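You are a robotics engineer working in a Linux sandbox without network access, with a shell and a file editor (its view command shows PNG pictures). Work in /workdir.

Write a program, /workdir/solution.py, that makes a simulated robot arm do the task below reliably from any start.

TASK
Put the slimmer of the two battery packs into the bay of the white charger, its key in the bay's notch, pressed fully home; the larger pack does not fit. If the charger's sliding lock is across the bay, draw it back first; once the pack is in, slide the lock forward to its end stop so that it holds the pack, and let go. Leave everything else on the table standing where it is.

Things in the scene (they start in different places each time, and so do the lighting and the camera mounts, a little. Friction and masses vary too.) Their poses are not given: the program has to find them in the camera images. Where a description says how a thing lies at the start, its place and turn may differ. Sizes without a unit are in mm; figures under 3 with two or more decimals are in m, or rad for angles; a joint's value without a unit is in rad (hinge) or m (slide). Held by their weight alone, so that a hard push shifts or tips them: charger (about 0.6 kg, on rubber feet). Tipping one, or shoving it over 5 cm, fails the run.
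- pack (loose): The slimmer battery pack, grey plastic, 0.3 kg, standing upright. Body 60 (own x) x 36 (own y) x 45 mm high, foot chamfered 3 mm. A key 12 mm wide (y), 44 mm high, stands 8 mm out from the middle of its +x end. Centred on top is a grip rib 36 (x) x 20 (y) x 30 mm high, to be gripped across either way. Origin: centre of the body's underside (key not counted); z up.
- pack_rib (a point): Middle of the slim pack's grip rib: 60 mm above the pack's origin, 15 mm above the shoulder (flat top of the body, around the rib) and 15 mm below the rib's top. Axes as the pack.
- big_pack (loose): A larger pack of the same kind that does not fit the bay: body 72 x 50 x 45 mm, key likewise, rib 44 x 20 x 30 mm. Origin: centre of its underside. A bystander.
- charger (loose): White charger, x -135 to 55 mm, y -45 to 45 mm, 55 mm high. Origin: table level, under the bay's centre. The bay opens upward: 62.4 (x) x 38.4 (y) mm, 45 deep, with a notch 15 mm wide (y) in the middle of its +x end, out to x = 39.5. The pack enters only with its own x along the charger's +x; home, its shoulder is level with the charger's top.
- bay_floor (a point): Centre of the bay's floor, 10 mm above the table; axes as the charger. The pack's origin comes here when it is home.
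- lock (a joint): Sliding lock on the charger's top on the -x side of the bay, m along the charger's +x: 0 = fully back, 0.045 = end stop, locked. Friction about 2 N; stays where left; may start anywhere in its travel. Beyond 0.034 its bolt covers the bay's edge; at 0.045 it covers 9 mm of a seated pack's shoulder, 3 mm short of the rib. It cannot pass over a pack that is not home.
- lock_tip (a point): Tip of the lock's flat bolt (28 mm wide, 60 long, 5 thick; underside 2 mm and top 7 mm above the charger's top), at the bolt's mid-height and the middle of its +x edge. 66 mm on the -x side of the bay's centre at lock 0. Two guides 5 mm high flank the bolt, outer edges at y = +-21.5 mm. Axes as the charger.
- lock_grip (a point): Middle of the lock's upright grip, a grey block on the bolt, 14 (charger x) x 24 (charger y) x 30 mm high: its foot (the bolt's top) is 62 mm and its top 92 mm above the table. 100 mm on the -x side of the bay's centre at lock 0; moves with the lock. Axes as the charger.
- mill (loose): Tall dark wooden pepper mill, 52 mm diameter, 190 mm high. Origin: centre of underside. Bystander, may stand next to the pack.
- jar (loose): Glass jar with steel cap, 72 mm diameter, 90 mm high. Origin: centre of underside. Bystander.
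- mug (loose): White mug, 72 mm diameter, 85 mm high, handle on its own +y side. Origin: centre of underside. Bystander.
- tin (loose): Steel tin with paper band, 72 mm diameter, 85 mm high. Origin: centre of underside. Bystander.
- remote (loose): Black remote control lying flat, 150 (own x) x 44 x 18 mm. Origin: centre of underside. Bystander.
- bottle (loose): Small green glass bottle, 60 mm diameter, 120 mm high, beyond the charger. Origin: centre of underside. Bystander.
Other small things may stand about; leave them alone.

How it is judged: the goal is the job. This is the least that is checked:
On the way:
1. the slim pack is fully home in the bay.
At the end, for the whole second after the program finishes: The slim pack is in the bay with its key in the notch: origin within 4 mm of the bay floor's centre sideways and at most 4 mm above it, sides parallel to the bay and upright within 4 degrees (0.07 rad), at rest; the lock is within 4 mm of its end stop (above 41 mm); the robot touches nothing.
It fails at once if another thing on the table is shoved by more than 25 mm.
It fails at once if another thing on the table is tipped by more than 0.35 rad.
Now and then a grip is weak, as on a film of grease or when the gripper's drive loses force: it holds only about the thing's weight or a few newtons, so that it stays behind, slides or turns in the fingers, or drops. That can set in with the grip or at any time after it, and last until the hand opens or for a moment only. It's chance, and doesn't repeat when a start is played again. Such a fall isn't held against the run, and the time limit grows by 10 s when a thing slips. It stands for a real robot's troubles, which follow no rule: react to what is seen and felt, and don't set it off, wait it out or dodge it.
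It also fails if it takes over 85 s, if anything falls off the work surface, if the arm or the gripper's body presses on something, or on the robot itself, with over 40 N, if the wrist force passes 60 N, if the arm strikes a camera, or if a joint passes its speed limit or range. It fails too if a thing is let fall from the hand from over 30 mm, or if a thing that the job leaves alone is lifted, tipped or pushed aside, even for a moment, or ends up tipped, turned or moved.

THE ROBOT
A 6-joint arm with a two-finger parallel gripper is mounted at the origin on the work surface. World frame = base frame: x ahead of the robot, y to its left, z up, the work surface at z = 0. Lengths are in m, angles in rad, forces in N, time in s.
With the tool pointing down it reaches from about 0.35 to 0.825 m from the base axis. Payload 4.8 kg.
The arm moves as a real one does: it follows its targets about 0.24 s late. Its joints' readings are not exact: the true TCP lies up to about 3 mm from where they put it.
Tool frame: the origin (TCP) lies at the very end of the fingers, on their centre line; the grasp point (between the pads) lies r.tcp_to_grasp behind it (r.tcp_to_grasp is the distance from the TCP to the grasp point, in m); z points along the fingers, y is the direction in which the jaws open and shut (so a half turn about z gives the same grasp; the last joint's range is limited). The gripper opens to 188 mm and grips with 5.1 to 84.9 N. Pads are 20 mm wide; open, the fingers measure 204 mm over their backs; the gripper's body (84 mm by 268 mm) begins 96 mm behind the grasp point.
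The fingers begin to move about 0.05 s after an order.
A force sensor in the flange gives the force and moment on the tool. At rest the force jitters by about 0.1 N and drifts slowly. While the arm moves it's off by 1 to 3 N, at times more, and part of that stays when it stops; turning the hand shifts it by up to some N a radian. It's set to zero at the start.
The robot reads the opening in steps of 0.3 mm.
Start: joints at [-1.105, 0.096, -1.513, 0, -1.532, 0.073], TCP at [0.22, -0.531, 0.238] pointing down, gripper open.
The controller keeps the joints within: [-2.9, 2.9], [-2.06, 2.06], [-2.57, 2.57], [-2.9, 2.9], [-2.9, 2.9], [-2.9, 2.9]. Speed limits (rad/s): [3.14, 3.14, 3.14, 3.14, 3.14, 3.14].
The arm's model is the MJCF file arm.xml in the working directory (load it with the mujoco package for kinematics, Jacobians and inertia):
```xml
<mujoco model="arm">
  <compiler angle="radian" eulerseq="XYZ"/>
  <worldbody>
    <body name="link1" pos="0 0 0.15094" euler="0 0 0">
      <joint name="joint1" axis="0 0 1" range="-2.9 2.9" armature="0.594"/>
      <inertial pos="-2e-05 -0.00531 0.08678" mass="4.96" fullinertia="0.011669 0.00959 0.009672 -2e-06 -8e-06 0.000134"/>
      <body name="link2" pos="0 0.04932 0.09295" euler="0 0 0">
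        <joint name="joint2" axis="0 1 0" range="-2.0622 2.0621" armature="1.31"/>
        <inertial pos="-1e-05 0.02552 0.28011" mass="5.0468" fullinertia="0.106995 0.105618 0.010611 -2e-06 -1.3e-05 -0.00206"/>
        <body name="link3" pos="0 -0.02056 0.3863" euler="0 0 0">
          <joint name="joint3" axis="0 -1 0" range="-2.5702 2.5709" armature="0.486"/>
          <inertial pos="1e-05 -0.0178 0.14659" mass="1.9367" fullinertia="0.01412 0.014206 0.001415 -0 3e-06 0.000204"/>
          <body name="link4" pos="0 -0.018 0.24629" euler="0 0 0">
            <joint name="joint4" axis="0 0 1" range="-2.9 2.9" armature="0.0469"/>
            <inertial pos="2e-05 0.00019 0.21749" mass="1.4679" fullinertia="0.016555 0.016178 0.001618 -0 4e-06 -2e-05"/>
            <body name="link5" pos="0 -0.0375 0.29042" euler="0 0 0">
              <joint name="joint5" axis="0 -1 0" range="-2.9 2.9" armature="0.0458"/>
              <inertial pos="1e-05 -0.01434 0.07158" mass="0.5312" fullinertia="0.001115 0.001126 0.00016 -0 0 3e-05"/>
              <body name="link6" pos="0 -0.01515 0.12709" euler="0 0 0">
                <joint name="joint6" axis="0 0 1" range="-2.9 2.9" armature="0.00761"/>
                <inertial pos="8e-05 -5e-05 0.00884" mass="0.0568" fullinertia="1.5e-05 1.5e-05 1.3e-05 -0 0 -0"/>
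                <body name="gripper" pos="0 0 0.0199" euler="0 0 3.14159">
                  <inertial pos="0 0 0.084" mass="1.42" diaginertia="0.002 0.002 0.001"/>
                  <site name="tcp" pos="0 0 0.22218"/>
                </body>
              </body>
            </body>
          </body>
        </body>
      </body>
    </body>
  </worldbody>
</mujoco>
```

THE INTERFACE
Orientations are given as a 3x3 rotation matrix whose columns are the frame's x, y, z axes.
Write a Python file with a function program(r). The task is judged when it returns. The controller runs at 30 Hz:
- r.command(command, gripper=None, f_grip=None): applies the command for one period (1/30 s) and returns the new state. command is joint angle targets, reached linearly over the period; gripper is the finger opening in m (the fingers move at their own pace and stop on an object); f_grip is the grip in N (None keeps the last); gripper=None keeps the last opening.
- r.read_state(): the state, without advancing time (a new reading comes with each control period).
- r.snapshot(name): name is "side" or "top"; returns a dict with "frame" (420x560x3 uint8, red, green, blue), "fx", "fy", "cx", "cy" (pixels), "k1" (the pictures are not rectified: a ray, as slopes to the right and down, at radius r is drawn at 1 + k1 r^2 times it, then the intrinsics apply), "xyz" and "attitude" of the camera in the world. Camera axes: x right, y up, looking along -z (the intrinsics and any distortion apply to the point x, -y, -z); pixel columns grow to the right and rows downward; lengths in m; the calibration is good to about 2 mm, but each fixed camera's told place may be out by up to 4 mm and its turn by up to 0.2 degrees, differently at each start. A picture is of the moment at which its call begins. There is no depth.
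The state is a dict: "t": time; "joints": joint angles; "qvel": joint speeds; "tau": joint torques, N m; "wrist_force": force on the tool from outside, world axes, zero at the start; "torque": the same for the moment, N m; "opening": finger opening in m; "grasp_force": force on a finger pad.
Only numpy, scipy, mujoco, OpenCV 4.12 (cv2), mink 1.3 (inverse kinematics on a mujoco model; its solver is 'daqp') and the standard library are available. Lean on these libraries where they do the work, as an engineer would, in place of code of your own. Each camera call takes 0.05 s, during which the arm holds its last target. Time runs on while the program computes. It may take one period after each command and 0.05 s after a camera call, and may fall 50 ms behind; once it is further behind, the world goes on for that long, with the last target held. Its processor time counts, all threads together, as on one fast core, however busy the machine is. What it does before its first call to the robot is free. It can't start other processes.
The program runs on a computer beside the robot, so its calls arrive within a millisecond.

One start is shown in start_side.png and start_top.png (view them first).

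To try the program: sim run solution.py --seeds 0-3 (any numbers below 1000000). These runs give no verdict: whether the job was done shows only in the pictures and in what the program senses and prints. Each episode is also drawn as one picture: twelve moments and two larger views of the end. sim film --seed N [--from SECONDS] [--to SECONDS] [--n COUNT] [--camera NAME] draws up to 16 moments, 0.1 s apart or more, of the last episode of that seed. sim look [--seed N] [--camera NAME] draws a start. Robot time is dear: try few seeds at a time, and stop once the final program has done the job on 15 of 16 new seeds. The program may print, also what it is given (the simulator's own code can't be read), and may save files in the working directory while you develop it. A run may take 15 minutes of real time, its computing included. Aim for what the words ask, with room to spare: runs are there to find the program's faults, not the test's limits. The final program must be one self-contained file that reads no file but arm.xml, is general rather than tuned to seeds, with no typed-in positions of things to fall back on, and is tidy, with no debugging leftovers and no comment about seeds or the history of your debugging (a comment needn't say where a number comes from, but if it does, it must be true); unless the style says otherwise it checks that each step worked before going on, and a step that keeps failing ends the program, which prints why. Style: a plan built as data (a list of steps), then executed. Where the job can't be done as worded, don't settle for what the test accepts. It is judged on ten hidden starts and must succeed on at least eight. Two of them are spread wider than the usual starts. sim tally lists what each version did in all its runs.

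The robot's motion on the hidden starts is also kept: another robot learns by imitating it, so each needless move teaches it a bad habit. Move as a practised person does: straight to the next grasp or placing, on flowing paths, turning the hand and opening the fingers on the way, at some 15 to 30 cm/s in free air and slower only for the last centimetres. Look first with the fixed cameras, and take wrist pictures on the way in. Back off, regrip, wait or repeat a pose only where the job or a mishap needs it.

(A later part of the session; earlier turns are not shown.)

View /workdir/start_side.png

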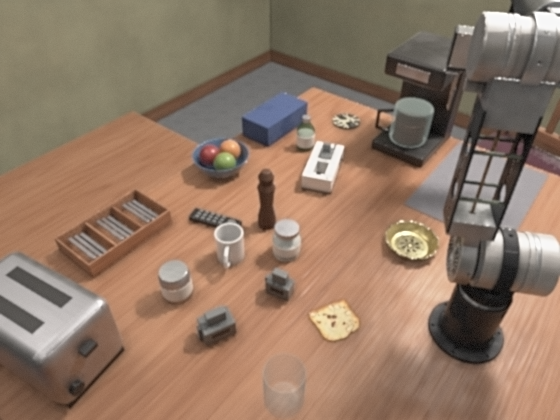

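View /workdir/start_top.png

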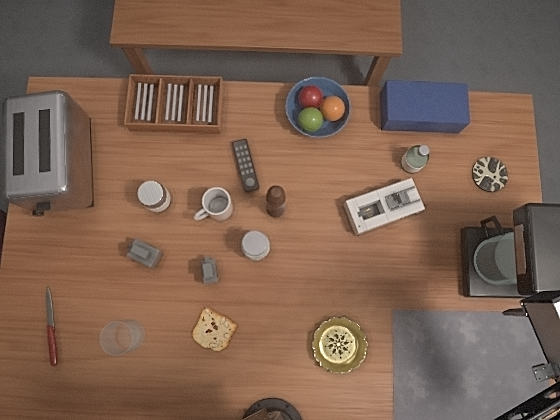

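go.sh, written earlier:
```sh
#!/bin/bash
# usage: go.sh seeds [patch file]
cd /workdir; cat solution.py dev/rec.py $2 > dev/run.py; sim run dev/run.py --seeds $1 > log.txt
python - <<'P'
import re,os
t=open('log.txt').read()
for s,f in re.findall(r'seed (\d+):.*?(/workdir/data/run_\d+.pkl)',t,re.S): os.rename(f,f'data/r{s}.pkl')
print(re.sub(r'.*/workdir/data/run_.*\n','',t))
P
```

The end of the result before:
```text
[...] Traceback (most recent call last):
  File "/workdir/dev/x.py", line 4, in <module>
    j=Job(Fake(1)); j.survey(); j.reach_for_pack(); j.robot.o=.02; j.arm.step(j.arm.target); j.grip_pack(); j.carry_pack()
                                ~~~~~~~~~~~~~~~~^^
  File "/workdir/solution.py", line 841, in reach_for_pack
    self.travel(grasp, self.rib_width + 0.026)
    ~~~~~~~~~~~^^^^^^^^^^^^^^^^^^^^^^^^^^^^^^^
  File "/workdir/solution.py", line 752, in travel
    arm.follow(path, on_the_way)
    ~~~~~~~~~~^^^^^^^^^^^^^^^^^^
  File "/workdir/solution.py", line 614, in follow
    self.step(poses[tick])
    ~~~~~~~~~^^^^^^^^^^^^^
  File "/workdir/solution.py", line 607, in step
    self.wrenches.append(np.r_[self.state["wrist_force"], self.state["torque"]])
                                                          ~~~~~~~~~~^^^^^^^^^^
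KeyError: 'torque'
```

```bash
cd /workdir && cat solution.py | sed -n 1,520p
```

```bash
cd /workdir && cat solution.py | sed -n 521,1100p
```

```bash
cd /workdir && for f in dev/go.sh dev/rec.py dev/p_home.py dev/tr.py dev/hv.py dev/off.py; do echo "## $f"; cat $f; done; sim tally
```

```text
"""Put the slim battery pack into the charger's bay and slide the lock over it.

Things are located by fitting drawings of their known shapes to the two fixed cameras' pictures.
The cameras' mounting errors exceed the bay's clearance, so the held pack is lined up with the bay
within one picture of the side camera, and the rest of the way is felt.

A pose is [x, y, z, yaw, pitch, roll, lock]; the last entry matters only for the charger.
The hand points straight down when its pitch and roll are zero. Units: m, rad, N, s.
"""
import warnings
from collections import Counter, deque, namedtuple
from itertools import product

import cv2
import mink
import mujoco
import numpy as np
from scipy.interpolate import BSpline
from scipy.ndimage import distance_transform_edt, uniform_filter1d
from scipy.spatial.transform import Rotation

cv2.setNumThreads(1)

PACK_HEIGHT, RIB_TOP = 0.045, 0.075
CHARGER_TOP, BAY_FLOOR, BOLT_TOP = 0.055, 0.010, 0.062
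LOCK_TRAVEL, LOCK_GRIP_X, LOCK_GRIP_HALF, LOCK_GRIP_TOP = 0.045, -0.100, 0.007, 0.092
MILL_RADIUS, MILL_HEIGHT = 0.026, 0.190
PAD_HALF_WIDTH, FINGER_THICKNESS, FINGER_LENGTH = 0.010, 0.008, 0.1075
PERIOD = 1 / 30


class Mishap(Exception):
    """A step did not work."""


class WeakGrip(Mishap):
    """The fingers have lost their force, but still have the pack."""


class PackStayed(Mishap):
    """The fingers came away without the pack."""


class PackLost(Mishap):
    """The pack is not where it was thought to be."""


class KeyReversed(Mishap):
    """The held pack's key points the other way."""


class OnTheRim(Mishap):
    """The pack has met the rim of the bay."""


class BadHold(Mishap):
    """The pack will not go in as it is held."""


class NotHome(Mishap):
    """The pack is in the bay, but not known to be fully down."""


class LockNotBack(Mishap):
    """The lock's rear stop was not felt where it should be."""


# ---------------------------------------------------------------- poses

X, Y, Z, YAW, PITCH, ROLL, LOCK = np.eye(7)
MM = 0.001


def make_pose(xy, z=0.0, yaw=0.0, pitch=0.0, roll=0.0):
    return np.array([*xy, z, yaw, pitch, roll, 0])


def rotation(pose):
    return Rotation.from_euler("ZYX", pose[..., 3:6]).as_matrix()


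def pose_from(position, matrix, near_yaw):
    with warnings.catch_warnings(action="ignore"):  # a pack lying on its end is in gimbal lock, harmlessly
        angles = Rotation.from_matrix(matrix).as_euler("ZYX")
    angles[0] = near_yaw + (angles[0] - near_yaw + np.pi) % (2 * np.pi) - np.pi
    return np.array([*position, *angles, 0])


def compose(outer, inner):
    turn = rotation(outer)
    return pose_from(outer[:3] + turn @ inner[:3], turn @ rotation(inner), outer[3] + inner[3])


def inverse(pose):
    turn = rotation(pose).T
    return pose_from(-turn @ pose[:3], turn, -pose[3])


def distance(a, b, axes=3):
    return np.linalg.norm(a[:axes] - b[:axes])


def to_world(points, pose):
    return points @ rotation(pose).T + pose[:3]


# ---------------------------------------------------------------- shapes

def rectangle(x0, x1, y0, y1):
    return np.array([[x0, y0], [x1, y0], [x1, y1], [x0, y1]])


def keyed(hx, hy, key_x, key_hy):
    """Outline of a rectangle with a tab on its +x end, counter-clockwise."""
    return np.array([[-hx, -hy], [hx, -hy], [hx, -key_hy], [key_x, -key_hy],
                     [key_x, key_hy], [hx, key_hy], [hx, hy], [-hx, hy]])


def at_heights(outline, *heights):
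    return np.array([[*corner, z] for z in heights for corner in outline])


Face = namedtuple("Face", "corners normal")


def walls(outline, z0, z1):
    return [Face([[*a, z0], [*b, z0], [*b, z1], [*a, z1]], [b[1] - a[1], a[0] - b[0], 0])
            for a, b in zip(outline, np.roll(outline, -1, 0))]


def lid(outline, z):
    return [Face(at_heights(outline, z), [0, 0, 1])]


def prism(outline, z0, z1):
    return [walls(outline, z0, z1), lid(outline, z1)]


class Shape:
    """Flat faces of unknown colours, in layers that are drawn one over the other.

    from_below: the layers' ranks for an eye that is below the pack's shoulder.
    """

    def __init__(self, fixed, sliding=(), from_below=None):
        layers = [*fixed, *sliding]
        faces = [face for layer in layers for face in layer]
        sizes = [len(face.corners) for face in faces]
        self.layers = np.repeat(np.arange(len(layers)), [len(layer) for layer in layers])
        self.layers_from_below = self.layers if from_below is None else np.take(from_below, self.layers)
        self.points = np.vstack([face.corners for face in faces])
        self.spans = [slice(end - size, end) for size, end in zip(sizes, np.cumsum(sizes))]
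        self.centres = np.array([np.mean(face.corners, 0) for face in faces])
        self.normals = np.array([face.normal for face in faces], float)
        self.slide = np.outer(np.repeat(self.layers >= len(fixed), sizes), [1, 0, 0])

    def placed(self, pose):
        return to_world(self.points + pose[6] * self.slide, pose)


def pack_shape(hx, hy, rib_hx):
    label = rectangle(-0.57 * hx, 0.57 * hx, 0.025, 0.037)
    labels = [Face(np.insert(label, 1, side * hy, 1), [0, side, 0]) for side in (-1, 1)]
    outline, rib = keyed(hx, hy, hx + 0.008, 0.006), rectangle(-rib_hx, rib_hx, -0.010, 0.010)
    foot = [Face(at_heights(outline, 0.001), [0, 0, -1])]
    return Shape([*prism(outline, 0.001, PACK_HEIGHT), labels, foot, *prism(rib, PACK_HEIGHT, RIB_TOP)],
                 from_below=[2, 3, 4, 5, 0, 1])


def charger_shape():
    body, bay = rectangle(-0.135, 0.055, -0.045, 0.045), keyed(0.0312, 0.0192, 0.0395, 0.0075)
    grip = rectangle(LOCK_GRIP_X - LOCK_GRIP_HALF, LOCK_GRIP_X + LOCK_GRIP_HALF, -0.012, 0.012)
    return Shape([lid(bay, BAY_FLOOR), walls(bay[::-1], BAY_FLOOR, CHARGER_TOP),
                  walls(body, 0, BAY_FLOOR), walls(body, BAY_FLOOR, CHARGER_TOP),
                  lid(np.vstack([body, body[:1], bay, bay[:1]]), CHARGER_TOP),
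                  *prism(rectangle(-0.131, -0.046, -0.0215, -0.015), CHARGER_TOP, 0.060),
                  *prism(rectangle(-0.131, -0.046, 0.015, 0.0215), CHARGER_TOP, 0.060)],
                 sliding=[*prism(rectangle(-0.126, -0.066, -0.014, 0.014), 0.057, BOLT_TOP),
                          *prism(grip, BOLT_TOP, LOCK_GRIP_TOP)])


SLIM, BIG, CHARGER = pack_shape(0.030, 0.018, 0.018), pack_shape(0.036, 0.025, 0.022), charger_shape()


# ---------------------------------------------------------------- fitting shapes to pictures

def blur(image, sigma):
    return cv2.GaussianBlur(image, (0, 0), sigma).reshape(image.shape)


class View:
    """A calibrated picture, as brightness (1 on the table) and greyness (0 on wood, 1 on grey or white)."""
    SMOOTHING = {"top": 0.6, "side": 0.1}
    SOFTNESS = {"top": (0.65, 1.0), "side": (0.85, 1.2)}  # of edges in the two channels, pixels
    MIDDLE = np.s_[140:330:4, 100:420:4]

    def __init__(self, robot, name):
        self.shot, self.softness = robot.snapshot(name), self.SOFTNESS[name]
        self.eye, self.attitude = np.array(self.shot["xyz"]), np.array(self.shot["attitude"])
        red, green, blue = cv2.split(cv2.GaussianBlur(np.float32(self.shot["frame"]), (3, 3), self.SMOOTHING[name]))
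        bright = (red + green + blue) / 3 + 1
        warm, reddish = (red - blue) / bright, (red - green) / bright
        wood_bright, wood_warm, wood_reddish = (np.median(c[self.MIDDLE]) for c in (bright, warm, reddish))
        self.bright, self.grey = bright / wood_bright, 1 - warm / wood_warm
        self.redder = reddish - warm * wood_reddish / wood_warm
        self.image = np.stack([10 * self.bright, 8 * self.grey])

    def project(self, points):
        shot, local = self.shot, (points - self.eye) @ self.attitude
        slope = local[..., :2] / local[..., 2:] * [-1, 1]
        slope = slope * (1 + shot["k1"] * (slope ** 2).sum(-1, keepdims=True))
        return slope * [shot["fx"], shot["fy"]] + [shot["cx"], shot["cy"]]

    def plan(self, channel, z):
        """The channel laid out on GRID, taking all of it to lie at height z."""
        points = np.dstack([GRID, np.full(GRID.shape[:2], z)])
        return cv2.remap(np.float32(channel), np.float32(self.project(points)), None, cv2.INTER_LINEAR)


class Patch:
    """The part of a view around some points, to be compared with drawings of a shape.

    hidden: convex bodies, as world points, whose pixels are ignored.
    backdrop: an image of what lies behind the shape.
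    """
    FINE = 4
    BACKGROUND_SPREAD = (2.0, 3.0)

    def __init__(self, view, points, margin=6, hidden=(), backdrop=None):
        self.view, pixels = view, view.project(points)
        self.corner = np.clip(np.floor(pixels.min(0)).astype(int) - margin, 0, np.array(view.grey.shape[::-1]) - 8)
        end = np.maximum(np.ceil(pixels.max(0)).astype(int) + margin, self.corner + 8)
        self.window = np.s_[:, self.corner[1]:end[1], self.corner[0]:end[0]]
        self.image = view.image[self.window]
        self.backdrop = np.zeros_like(self.image) if backdrop is None else backdrop[self.window]
        self.size = self.image.shape[1:]
        self.visible = np.ones(self.size, np.float32)
        for body in hidden:
            cv2.fillConvexPoly(self.visible, cv2.convexHull(np.int32(np.round(view.project(body) - self.corner))), 0)

    def face_numbers(self, shape, pose):
        """A finely resolved drawing of which face shows where; 0 is background."""
        pixels = self.view.project(shape.placed(pose))
        fine = np.int32(np.round(((pixels - self.corner + 0.5) * self.FINE - 0.5) * 16))
        eye = (self.view.eye - pose[:3]) @ rotation(pose)
        to_eye, layers = eye - shape.centres, shape.layers if eye[2] > PACK_HEIGHT else shape.layers_from_below
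        facing = (to_eye * shape.normals).sum(1) > 0
        order = np.lexsort((-np.linalg.norm(to_eye, axis=1), layers))
        canvas = np.zeros((self.size[0] * self.FINE, self.size[1] * self.FINE), np.uint8)
        for i in order[facing[order]]:
            cv2.fillPoly(canvas, [fine[shape.spans[i]]], int(i) + 1, shift=4)
        return canvas

    def shrink(self, fine):
        return cv2.resize(fine, self.size[::-1], interpolation=cv2.INTER_AREA)

    def compare(self, shape, pose):
        """Colour the faces and the background to suit the picture, and return the remaining mismatch."""
        numbers = self.face_numbers(shape, pose)
        seen = np.union1d(np.flatnonzero(np.bincount(numbers.ravel())), [0, 1])
        sharp = np.dstack([self.shrink(np.uint8(numbers == i) * 255) for i in seen]) / np.float32(255)
        self.palette = np.zeros((256, 3), np.float32)
        self.palette[0, 2] = 1
        self.channels, mismatch, visible = [], 0, self.visible.ravel()
        for c, (image, backdrop, spread) in enumerate(zip(self.image, self.backdrop, self.BACKGROUND_SPREAD)):
            cover = blur(sharp, self.view.softness[c])
            outside, cover = cover[..., 0], cover[..., 1:].reshape(image.size, -1)
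            free = self.visible * (outside > 0.9)
            behind = backdrop + blur((image - backdrop) * free, spread) / (blur(free, spread) + 1e-6)
            target, inside = (image - outside * behind).ravel(), cover.sum(1) * visible
            mean, trust = inside @ target / (inside @ inside + 1e-6), 1
            for _ in range(2):
                weighted = cover.T * (trust * visible)
                solver = np.linalg.inv(weighted @ cover + 0.1 * np.eye(len(weighted), dtype=np.float32))
                colours = solver @ (weighted @ target + 0.1 * mean)
                residual = target - cover @ colours
                trust = 1 / (1 + residual ** 2 / 4)
            self.palette[1:, c], self.palette[seen[1:], c] = mean, colours
            self.channels.append((behind, cover, solver @ weighted, trust * visible, residual))
            mismatch -= np.log(trust) @ visible
        return mismatch

    def draw(self, shape, pose):
        drawn = self.shrink(self.palette.take(self.face_numbers(shape, pose), 0))
        return np.array([blur(drawn[..., c] + drawn[..., 2] * self.channels[c][0], softness).ravel()
                         for c, softness in enumerate(self.view.softness)])

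    def fit(self, shape, pose, steps, rounds=6):
        """Gauss-Newton fit of the pose along the given small steps. Returns (mismatch, pose)."""
        steps = np.array(steps)
        best = self.compare(shape, pose), pose
        for _ in range(rounds):
            slopes = np.stack([self.draw(shape, pose + d) - self.draw(shape, pose - d) for d in steps], -1) / 2
            hessian, gradient = 0.1 * np.eye(len(steps)), 0
            for slope, (_, cover, recolour, weight, residual) in zip(slopes, self.channels):
                slope = slope - cover @ (recolour @ slope)
                hessian, gradient = hessian + (slope.T * weight) @ slope, gradient + (slope.T * weight) @ residual
            move = np.clip(1.6 * np.linalg.solve(hessian, gradient), -2.5, 2.5)
            pose = pose + move @ steps
            best = lowest([best, (self.compare(shape, pose), pose)])
            if np.abs(move).max() < 0.1:
                break
        return best


def redrawn(view, shape, was, now):
    """The view's image as it would be had the shape moved from one pose to another."""
    patch, image = Patch(view, np.vstack([shape.placed(was), shape.placed(now)])), view.image.copy()
    patch.compare(shape, was)
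    image[patch.window] += (patch.draw(shape, now) - patch.draw(shape, was)).reshape(patch.image.shape)
    return image


def lowest(entries):
    return min(entries, key=lambda entry: entry[0])


# ---------------------------------------------------------------- finding the things

CELL = 0.004
GRID = np.stack(np.meshgrid(np.arange(0, 1, CELL), np.arange(-0.7, 0.7, CELL), indexing="ij"), -1)
IN_REACH = (abs(np.linalg.norm(GRID, axis=-1) - 0.56) < 0.28) & (GRID[..., 0] > 0.15)
ON_TABLE = [MM * X, MM * Y, 0.03 * YAW]
CHARGER_STEPS = [MM * X, MM * Y, 0.01 * YAW, 2 * MM * LOCK]


def rectangle_matches(evidence, size, count, turns):
    """The best (score, centre, yaw up to a half turn) of a rectangle that stands free in a plan."""
    rows, columns = (np.array(size) / CELL / 2).astype(int)
    angles, scores, extent = np.arange(turns) * np.pi / turns, [], evidence.shape[::-1]
    side = int(np.hypot(*extent))
    for angle in angles:
        spin = cv2.getRotationMatrix2D((extent[0] / 2, extent[1] / 2), -np.degrees(angle), 1)
        spin[:, 2] += (side - np.array(extent)) / 2
        plan = cv2.warpAffine(evidence, spin, (side, side))
        ends, flanks = cv2.blur(plan, (2 * columns + 1, 3)), cv2.blur(plan, (3, 2 * rows + 1))
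        around = [np.roll(ends, k * (rows + 3), 0) for k in (-1, 1)]
        around += [np.roll(flanks, k * (columns + 2), 1) for k in (-1, 1)]
        score = cv2.blur(plan, (2 * columns + 1, 2 * rows + 1)) - 0.4 * np.max(around, 0) - np.mean(around, 0)
        scores.append(cv2.warpAffine(score, spin, extent, flags=cv2.WARP_INVERSE_MAP | cv2.INTER_LINEAR))
    score, turn = np.max(scores, 0) * IN_REACH, np.argmax(scores, 0)
    for _ in range(count):
        cell = np.unravel_index(score.argmax(), score.shape)
        yield score[cell], GRID[cell], angles[turn[cell]]
        score[np.linalg.norm(GRID - GRID[cell], axis=-1) < 0.045] = -1


def grey_things(top):
    """1 where the picture is greyer than the table around, with or without glare on it."""
    table = np.clip(blur(cv2.morphologyEx(blur(top.grey, 2), cv2.MORPH_OPEN, np.ones((41, 41))), 6), 0, 0.6)
    return np.clip(1.8 * (top.grey - table) / (1 - table) - 0.35, 0, 1)


def read_lock(sightings):
    """The lock's position, from pairs of a patch and the charger's pose in that patch's view."""
    def mismatch(lock):
        return sum(patch.compare(CHARGER, np.append(pose[:6], lock)) for patch, pose in sightings)
    rough = min(np.arange(0.003, LOCK_TRAVEL, 0.008), key=mismatch)
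    return np.clip(min(rough + np.arange(-4, 7, 2) * MM, key=mismatch), 0, LOCK_TRAVEL)


def find_charger(top, side):
    """The charger's pose as the top camera has it and as the side camera has it."""
    white = np.clip(2 * top.grey - 0.6, 0, 1) * np.clip(top.bright / 0.8 - 0.5, 0, 1)
    (score, centre, yaw), = rectangle_matches(top.plan(white, CHARGER_TOP), (0.188, 0.092), 1, 20)
    if score < 0.2:
        raise Mishap("the charger is not to be seen")
    guesses = [compose(make_pose(centre, yaw=a), 0.040 * X) + 0.02 * LOCK for a in (yaw, yaw - np.pi)]
    above = Patch(top, CHARGER.placed(guesses[0]), 8)
    _, from_top = lowest(above.fit(CHARGER, guess, CHARGER_STEPS, 2) for guess in guesses)
    _, from_top = above.fit(CHARGER, from_top, CHARGER_STEPS, 8)
    aslant = Patch(side, CHARGER.placed(from_top))
    _, from_side = aslant.fit(CHARGER, from_top, CHARGER_STEPS, 10)
    from_top[6] = from_side[6] = read_lock([(above, from_top), (aslant, from_side)])
    return from_top, from_side


def find_pack(top, side, shift):
    """The standing slim pack's pose, and the weight of evidence for its key's direction.

    shift: where the side camera puts things, less where the top one does.
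    """
    found = []
    for score, centre, yaw in rectangle_matches(top.plan(grey_things(top), PACK_HEIGHT), (0.060, 0.036), 3, 12):
        guess = make_pose(centre, yaw=yaw)
        above, aslant = Patch(top, BIG.placed(guess), 4), Patch(side, BIG.placed(guess + shift), 4)
        fits = []
        for turn in (0, np.pi):
            top_mismatch, from_top = above.fit(SLIM, guess + turn * YAW, ON_TABLE, 8)
            side_mismatch, from_side = aslant.fit(SLIM, from_top + shift, ON_TABLE[:2], 4)
            fits.append((top_mismatch + side_mismatch, from_top, from_side))
        mismatch, from_top, from_side = lowest(fits)
        as_big = above.fit(BIG, from_top, ON_TABLE, 2)[0] + aslant.compare(BIG, from_side)
        found.append((score + min(as_big - mismatch, 500) / 1000, from_top, abs(fits[0][0] - fits[1][0])))
        if found[-1][0] > 1.1:
            break
    score, pose, key_evidence = max(found, key=lambda entry: entry[0])
    if score < 0.88:
        raise Mishap("the slim pack is not to be seen standing on the table")
    return pose, key_evidence


def find_fallen_pack(top, side, shift, before, first_place, charger, near):
    """The pose, standing or lying, of the pack-sized thing that is new since the top view `before`."""
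    was_bare = (before.plan(grey_things(before), 0.04) < 0.3) | (np.linalg.norm(GRID - first_place[:2], axis=-1) < 0.06)
    on_charger = distance_to_rectangle(charger, -0.135, 0.055, 0.045) < 0
    darker = on_charger & (top.plan(top.bright / before.bright, CHARGER_TOP) < 0.75)
    new = np.uint8((top.plan(grey_things(top), 0.04) > 0.5) & (was_bare | darker))
    _, _, stats, centroids = cv2.connectedComponentsWithStats(cv2.morphologyEx(new, cv2.MORPH_OPEN, np.ones((3, 3))))
    cells = [tuple(np.int32(np.round(c[::-1]))) for c, area in zip(centroids, stats[:, -1] * CELL ** 2) if 0.0007 < area < 0.007]
    if not cells:
        raise Mishap("the fallen pack is not to be seen")
    cell = min(cells, key=lambda c: distance(GRID[c], near, 2))
    ground = CHARGER_TOP if on_charger[cell] else 0
    room = at_heights(GRID[cell] + rectangle(-1, 1, -1, 1) * 0.05, ground, ground + 0.06)
    above, aslant = Patch(top, room, 2), Patch(side, room + shift[:3], 2)
    fits, quarter = [], np.pi / 2
    for pitch, roll in ((0, 0), (0, quarter), (0, -quarter), (-quarter, 0), (quarter, 0)):
        guesses = []
        for yaw in np.arange(-12, 12) * np.pi / 12:
            points = SLIM.placed(make_pose((0, 0), 0, yaw, pitch, roll))
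            body = to_world(np.array([0, 0, 0.03]), make_pose((0, 0), 0, yaw, pitch, roll))
            guess = make_pose(GRID[cell] - body[:2], ground - min(points[:, 2].min(), 0), yaw, pitch, roll)
            guesses.append(above.fit(SLIM, guess, 2 * np.array(ON_TABLE[:2]), 1))
        for _, guess in sorted(guesses, key=lambda entry: entry[0])[:4]:
            mismatch, pose = above.fit(SLIM, guess, ON_TABLE, 8)
            fits.append((mismatch + aslant.fit(SLIM, pose + shift, ON_TABLE[:2], 3)[0], pose))
    return lowest(fits)[1]


def find_mill(top, side):
    """Where an upright line is reddish brown and darker than its surroundings in both views."""
    score = IN_REACH
    for view in (top, side):
        around = cv2.morphologyEx(blur(view.bright, 1.5), cv2.MORPH_CLOSE, np.ones((31, 31)))
        dark = np.clip((1 - view.bright / np.minimum(around, 1.2)) / 0.35, 0, 1)
        evidence = blur(dark * (abs(view.grey) < 0.7) * np.clip(0.3 + blur(view.redder, 1.5) / 0.04, 0.45, 1), 4)
        score = score * np.min(np.reshape([view.plan(evidence, z) for z in np.linspace(0.02, 0.175, 6)],
                                          (2, 3, *score.shape)).mean(1), 0)
    return GRID[np.unravel_index(score.argmax(), score.shape)]


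# ---------------------------------------------------------------- keeping clear of things

def distance_to_rectangle(pose, x0, x1, half_width):
    local = (GRID - pose[:2]) @ rotation(pose)[:2, :2]
    return np.maximum(abs(local[..., 0] - (x0 + x1) / 2) - (x1 - x0) / 2, abs(local[..., 1]) - half_width)


class Obstacles:
    """What stands on the table: for each kind a plan of distances, a height and a wanted margin."""
    CLUTTER_HEIGHT, APPLIANCE_HEIGHT = 0.095, 0.36
    INNER_REACH, OUTER_REACH = 0.35, 0.80

    def __init__(self, top, mill, pack, charger):
        grey, to_charger = grey_things(top), distance_to_rectangle(charger, -0.135, 0.055, 0.045)
        clutter = (top.plan(grey, 0.07) > 0.5) & (np.linalg.norm(GRID - pack[:2], axis=-1) > 0.052) & (to_charger > 0.02)
        steel_or_black = np.uint8((abs(top.grey - 0.8) < 0.55) & ((grey > 0.5) | (top.bright < 1.1)) | (top.bright < 0.3))
        bulky = top.plan(cv2.morphologyEx(steel_or_black, cv2.MORPH_CLOSE, np.ones((9, 9))), 0.04) > 0.5
        bulky = cv2.morphologyEx(np.uint8(bulky & (to_charger > 0.02)), cv2.MORPH_OPEN, np.ones((31, 31))) > 0
        bulky &= (GRID[..., 0] > self.INNER_REACH - 0.02) & (GRID[..., 0] < self.OUTER_REACH)
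        self.kinds = {"clutter": (distance_transform_edt(~clutter) * CELL, self.CLUTTER_HEIGHT, 0.025),
                      "appliances": (distance_transform_edt(~bulky) * CELL, self.APPLIANCE_HEIGHT, 0.030),
                      "mill": (np.linalg.norm(GRID - mill, axis=-1) - MILL_RADIUS, MILL_HEIGHT, 0.035)}
        self.place_charger(charger)

    def place_charger(self, pose):
        grip = LOCK_GRIP_X + pose[6]
        self.kinds["charger"] = distance_to_rectangle(pose, -0.135, 0.055, 0.045), 0.058, 0.015
        self.kinds["lock"] = distance_to_rectangle(pose, grip - LOCK_GRIP_HALF, grip + LOCK_GRIP_HALF, 0.025), LOCK_GRIP_TOP, 0.015

    def free_place(self, near):
        """The spot nearest to `near` with room for the pack and the hand."""
        room = [plan - (0.07 if height < 0.15 else 0.17) for plan, height, _ in self.kinds.values()]
        radius = np.linalg.norm(GRID, axis=-1)
        free = (np.min(room, 0) > 0) & (GRID[..., 0] > self.INNER_REACH) & (radius < self.OUTER_REACH - 0.08)
        return GRID[np.unravel_index((np.linalg.norm(GRID - near[:2], axis=-1) + ~free).argmin(), free.shape)]

    def crowding(self, poses, outline):
        """For each pose of the hand, the squared centimetres by which it comes inside the margins."""
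        points = np.einsum("nij,kj->nki", rotation(poses), outline) + poses[:, None, :3]
        cells = np.clip(np.round((points[..., :2] - GRID[0, 0]) / CELL).astype(int), 0, np.array(GRID.shape[:2]) - 1)
        gaps = [np.maximum(plan[cells[..., 0], cells[..., 1]], points[..., 2] - height).min(1) - margin
                for plan, height, margin in self.kinds.values()]
        radius = np.linalg.norm(poses[:, :2], axis=1)
        gaps += [radius - self.INNER_REACH, self.OUTER_REACH - radius]
        return ((np.minimum(gaps, 0) / 0.01) ** 2).sum(0)


GRIPPER_BODY = np.vstack([at_heights(list(product((-0.042, 0, 0.042), np.linspace(-0.134, 0.134, 9))), FINGER_LENGTH),
                          at_heights(list(product((-0.030, 0.030), np.linspace(-0.134, 0.134, 7))), 0.16, 0.21),
                          [[-0.060, 0, 0.12]]])


def hand_outline(opening, held=None):
    """Points on the gripper's body, on the fingers and on the held pack."""
    reach = opening / 2 + FINGER_THICKNESS
    points = [GRIPPER_BODY, at_heights(rectangle(-PAD_HALF_WIDTH, PAD_HALF_WIDTH, -reach, reach), 0, 0.05)]
    if held is not None:
        points.append(to_world(at_heights(list(product((-0.030, 0, 0.038), (-0.018, 0.018))), 0, PACK_HEIGHT), held))
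    return np.vstack(points)


def plan_path(start, goal, obstacles, outline, leave_by):
    """The shortest clear arc that comes down on the goal.

    It first rises, leaning by `leave_by`; if that is None the hand is in the open and sets off directly.
    """
    chord = goal - start
    span = np.linalg.norm(chord[:2])
    sideways = (chord[0] * Y - chord[1] * X) / max(span, 1e-6)
    knots = np.r_[0, 0, 0, np.linspace(0, 1, 7), 1, 1, 1]
    weights = BSpline.design_matrix(np.linspace(0, 1, 61), knots, 3).toarray()
    options = []
    for extra, bulge, corner in product((0, 0.02, 0.04, 0.06, 0.09, 0.13, 0.19), (0, -0.08, 0.08, -0.17, 0.17, -0.3, 0.3), (0.25, 0.08)):
        leave, arrive = start, goal + (0.04 + extra) * Z
        if leave_by is not None:
            leave = start + 2 * leave_by + max(0.04, arrive[2] - start[2]) * Z
        across = [leave + share * (arrive - leave) + bend * bulge * min(span, 0.5) * sideways
                  for share, bend in ((corner, 0.7), (0.5, 1), (1 - corner, 0.7))]
```

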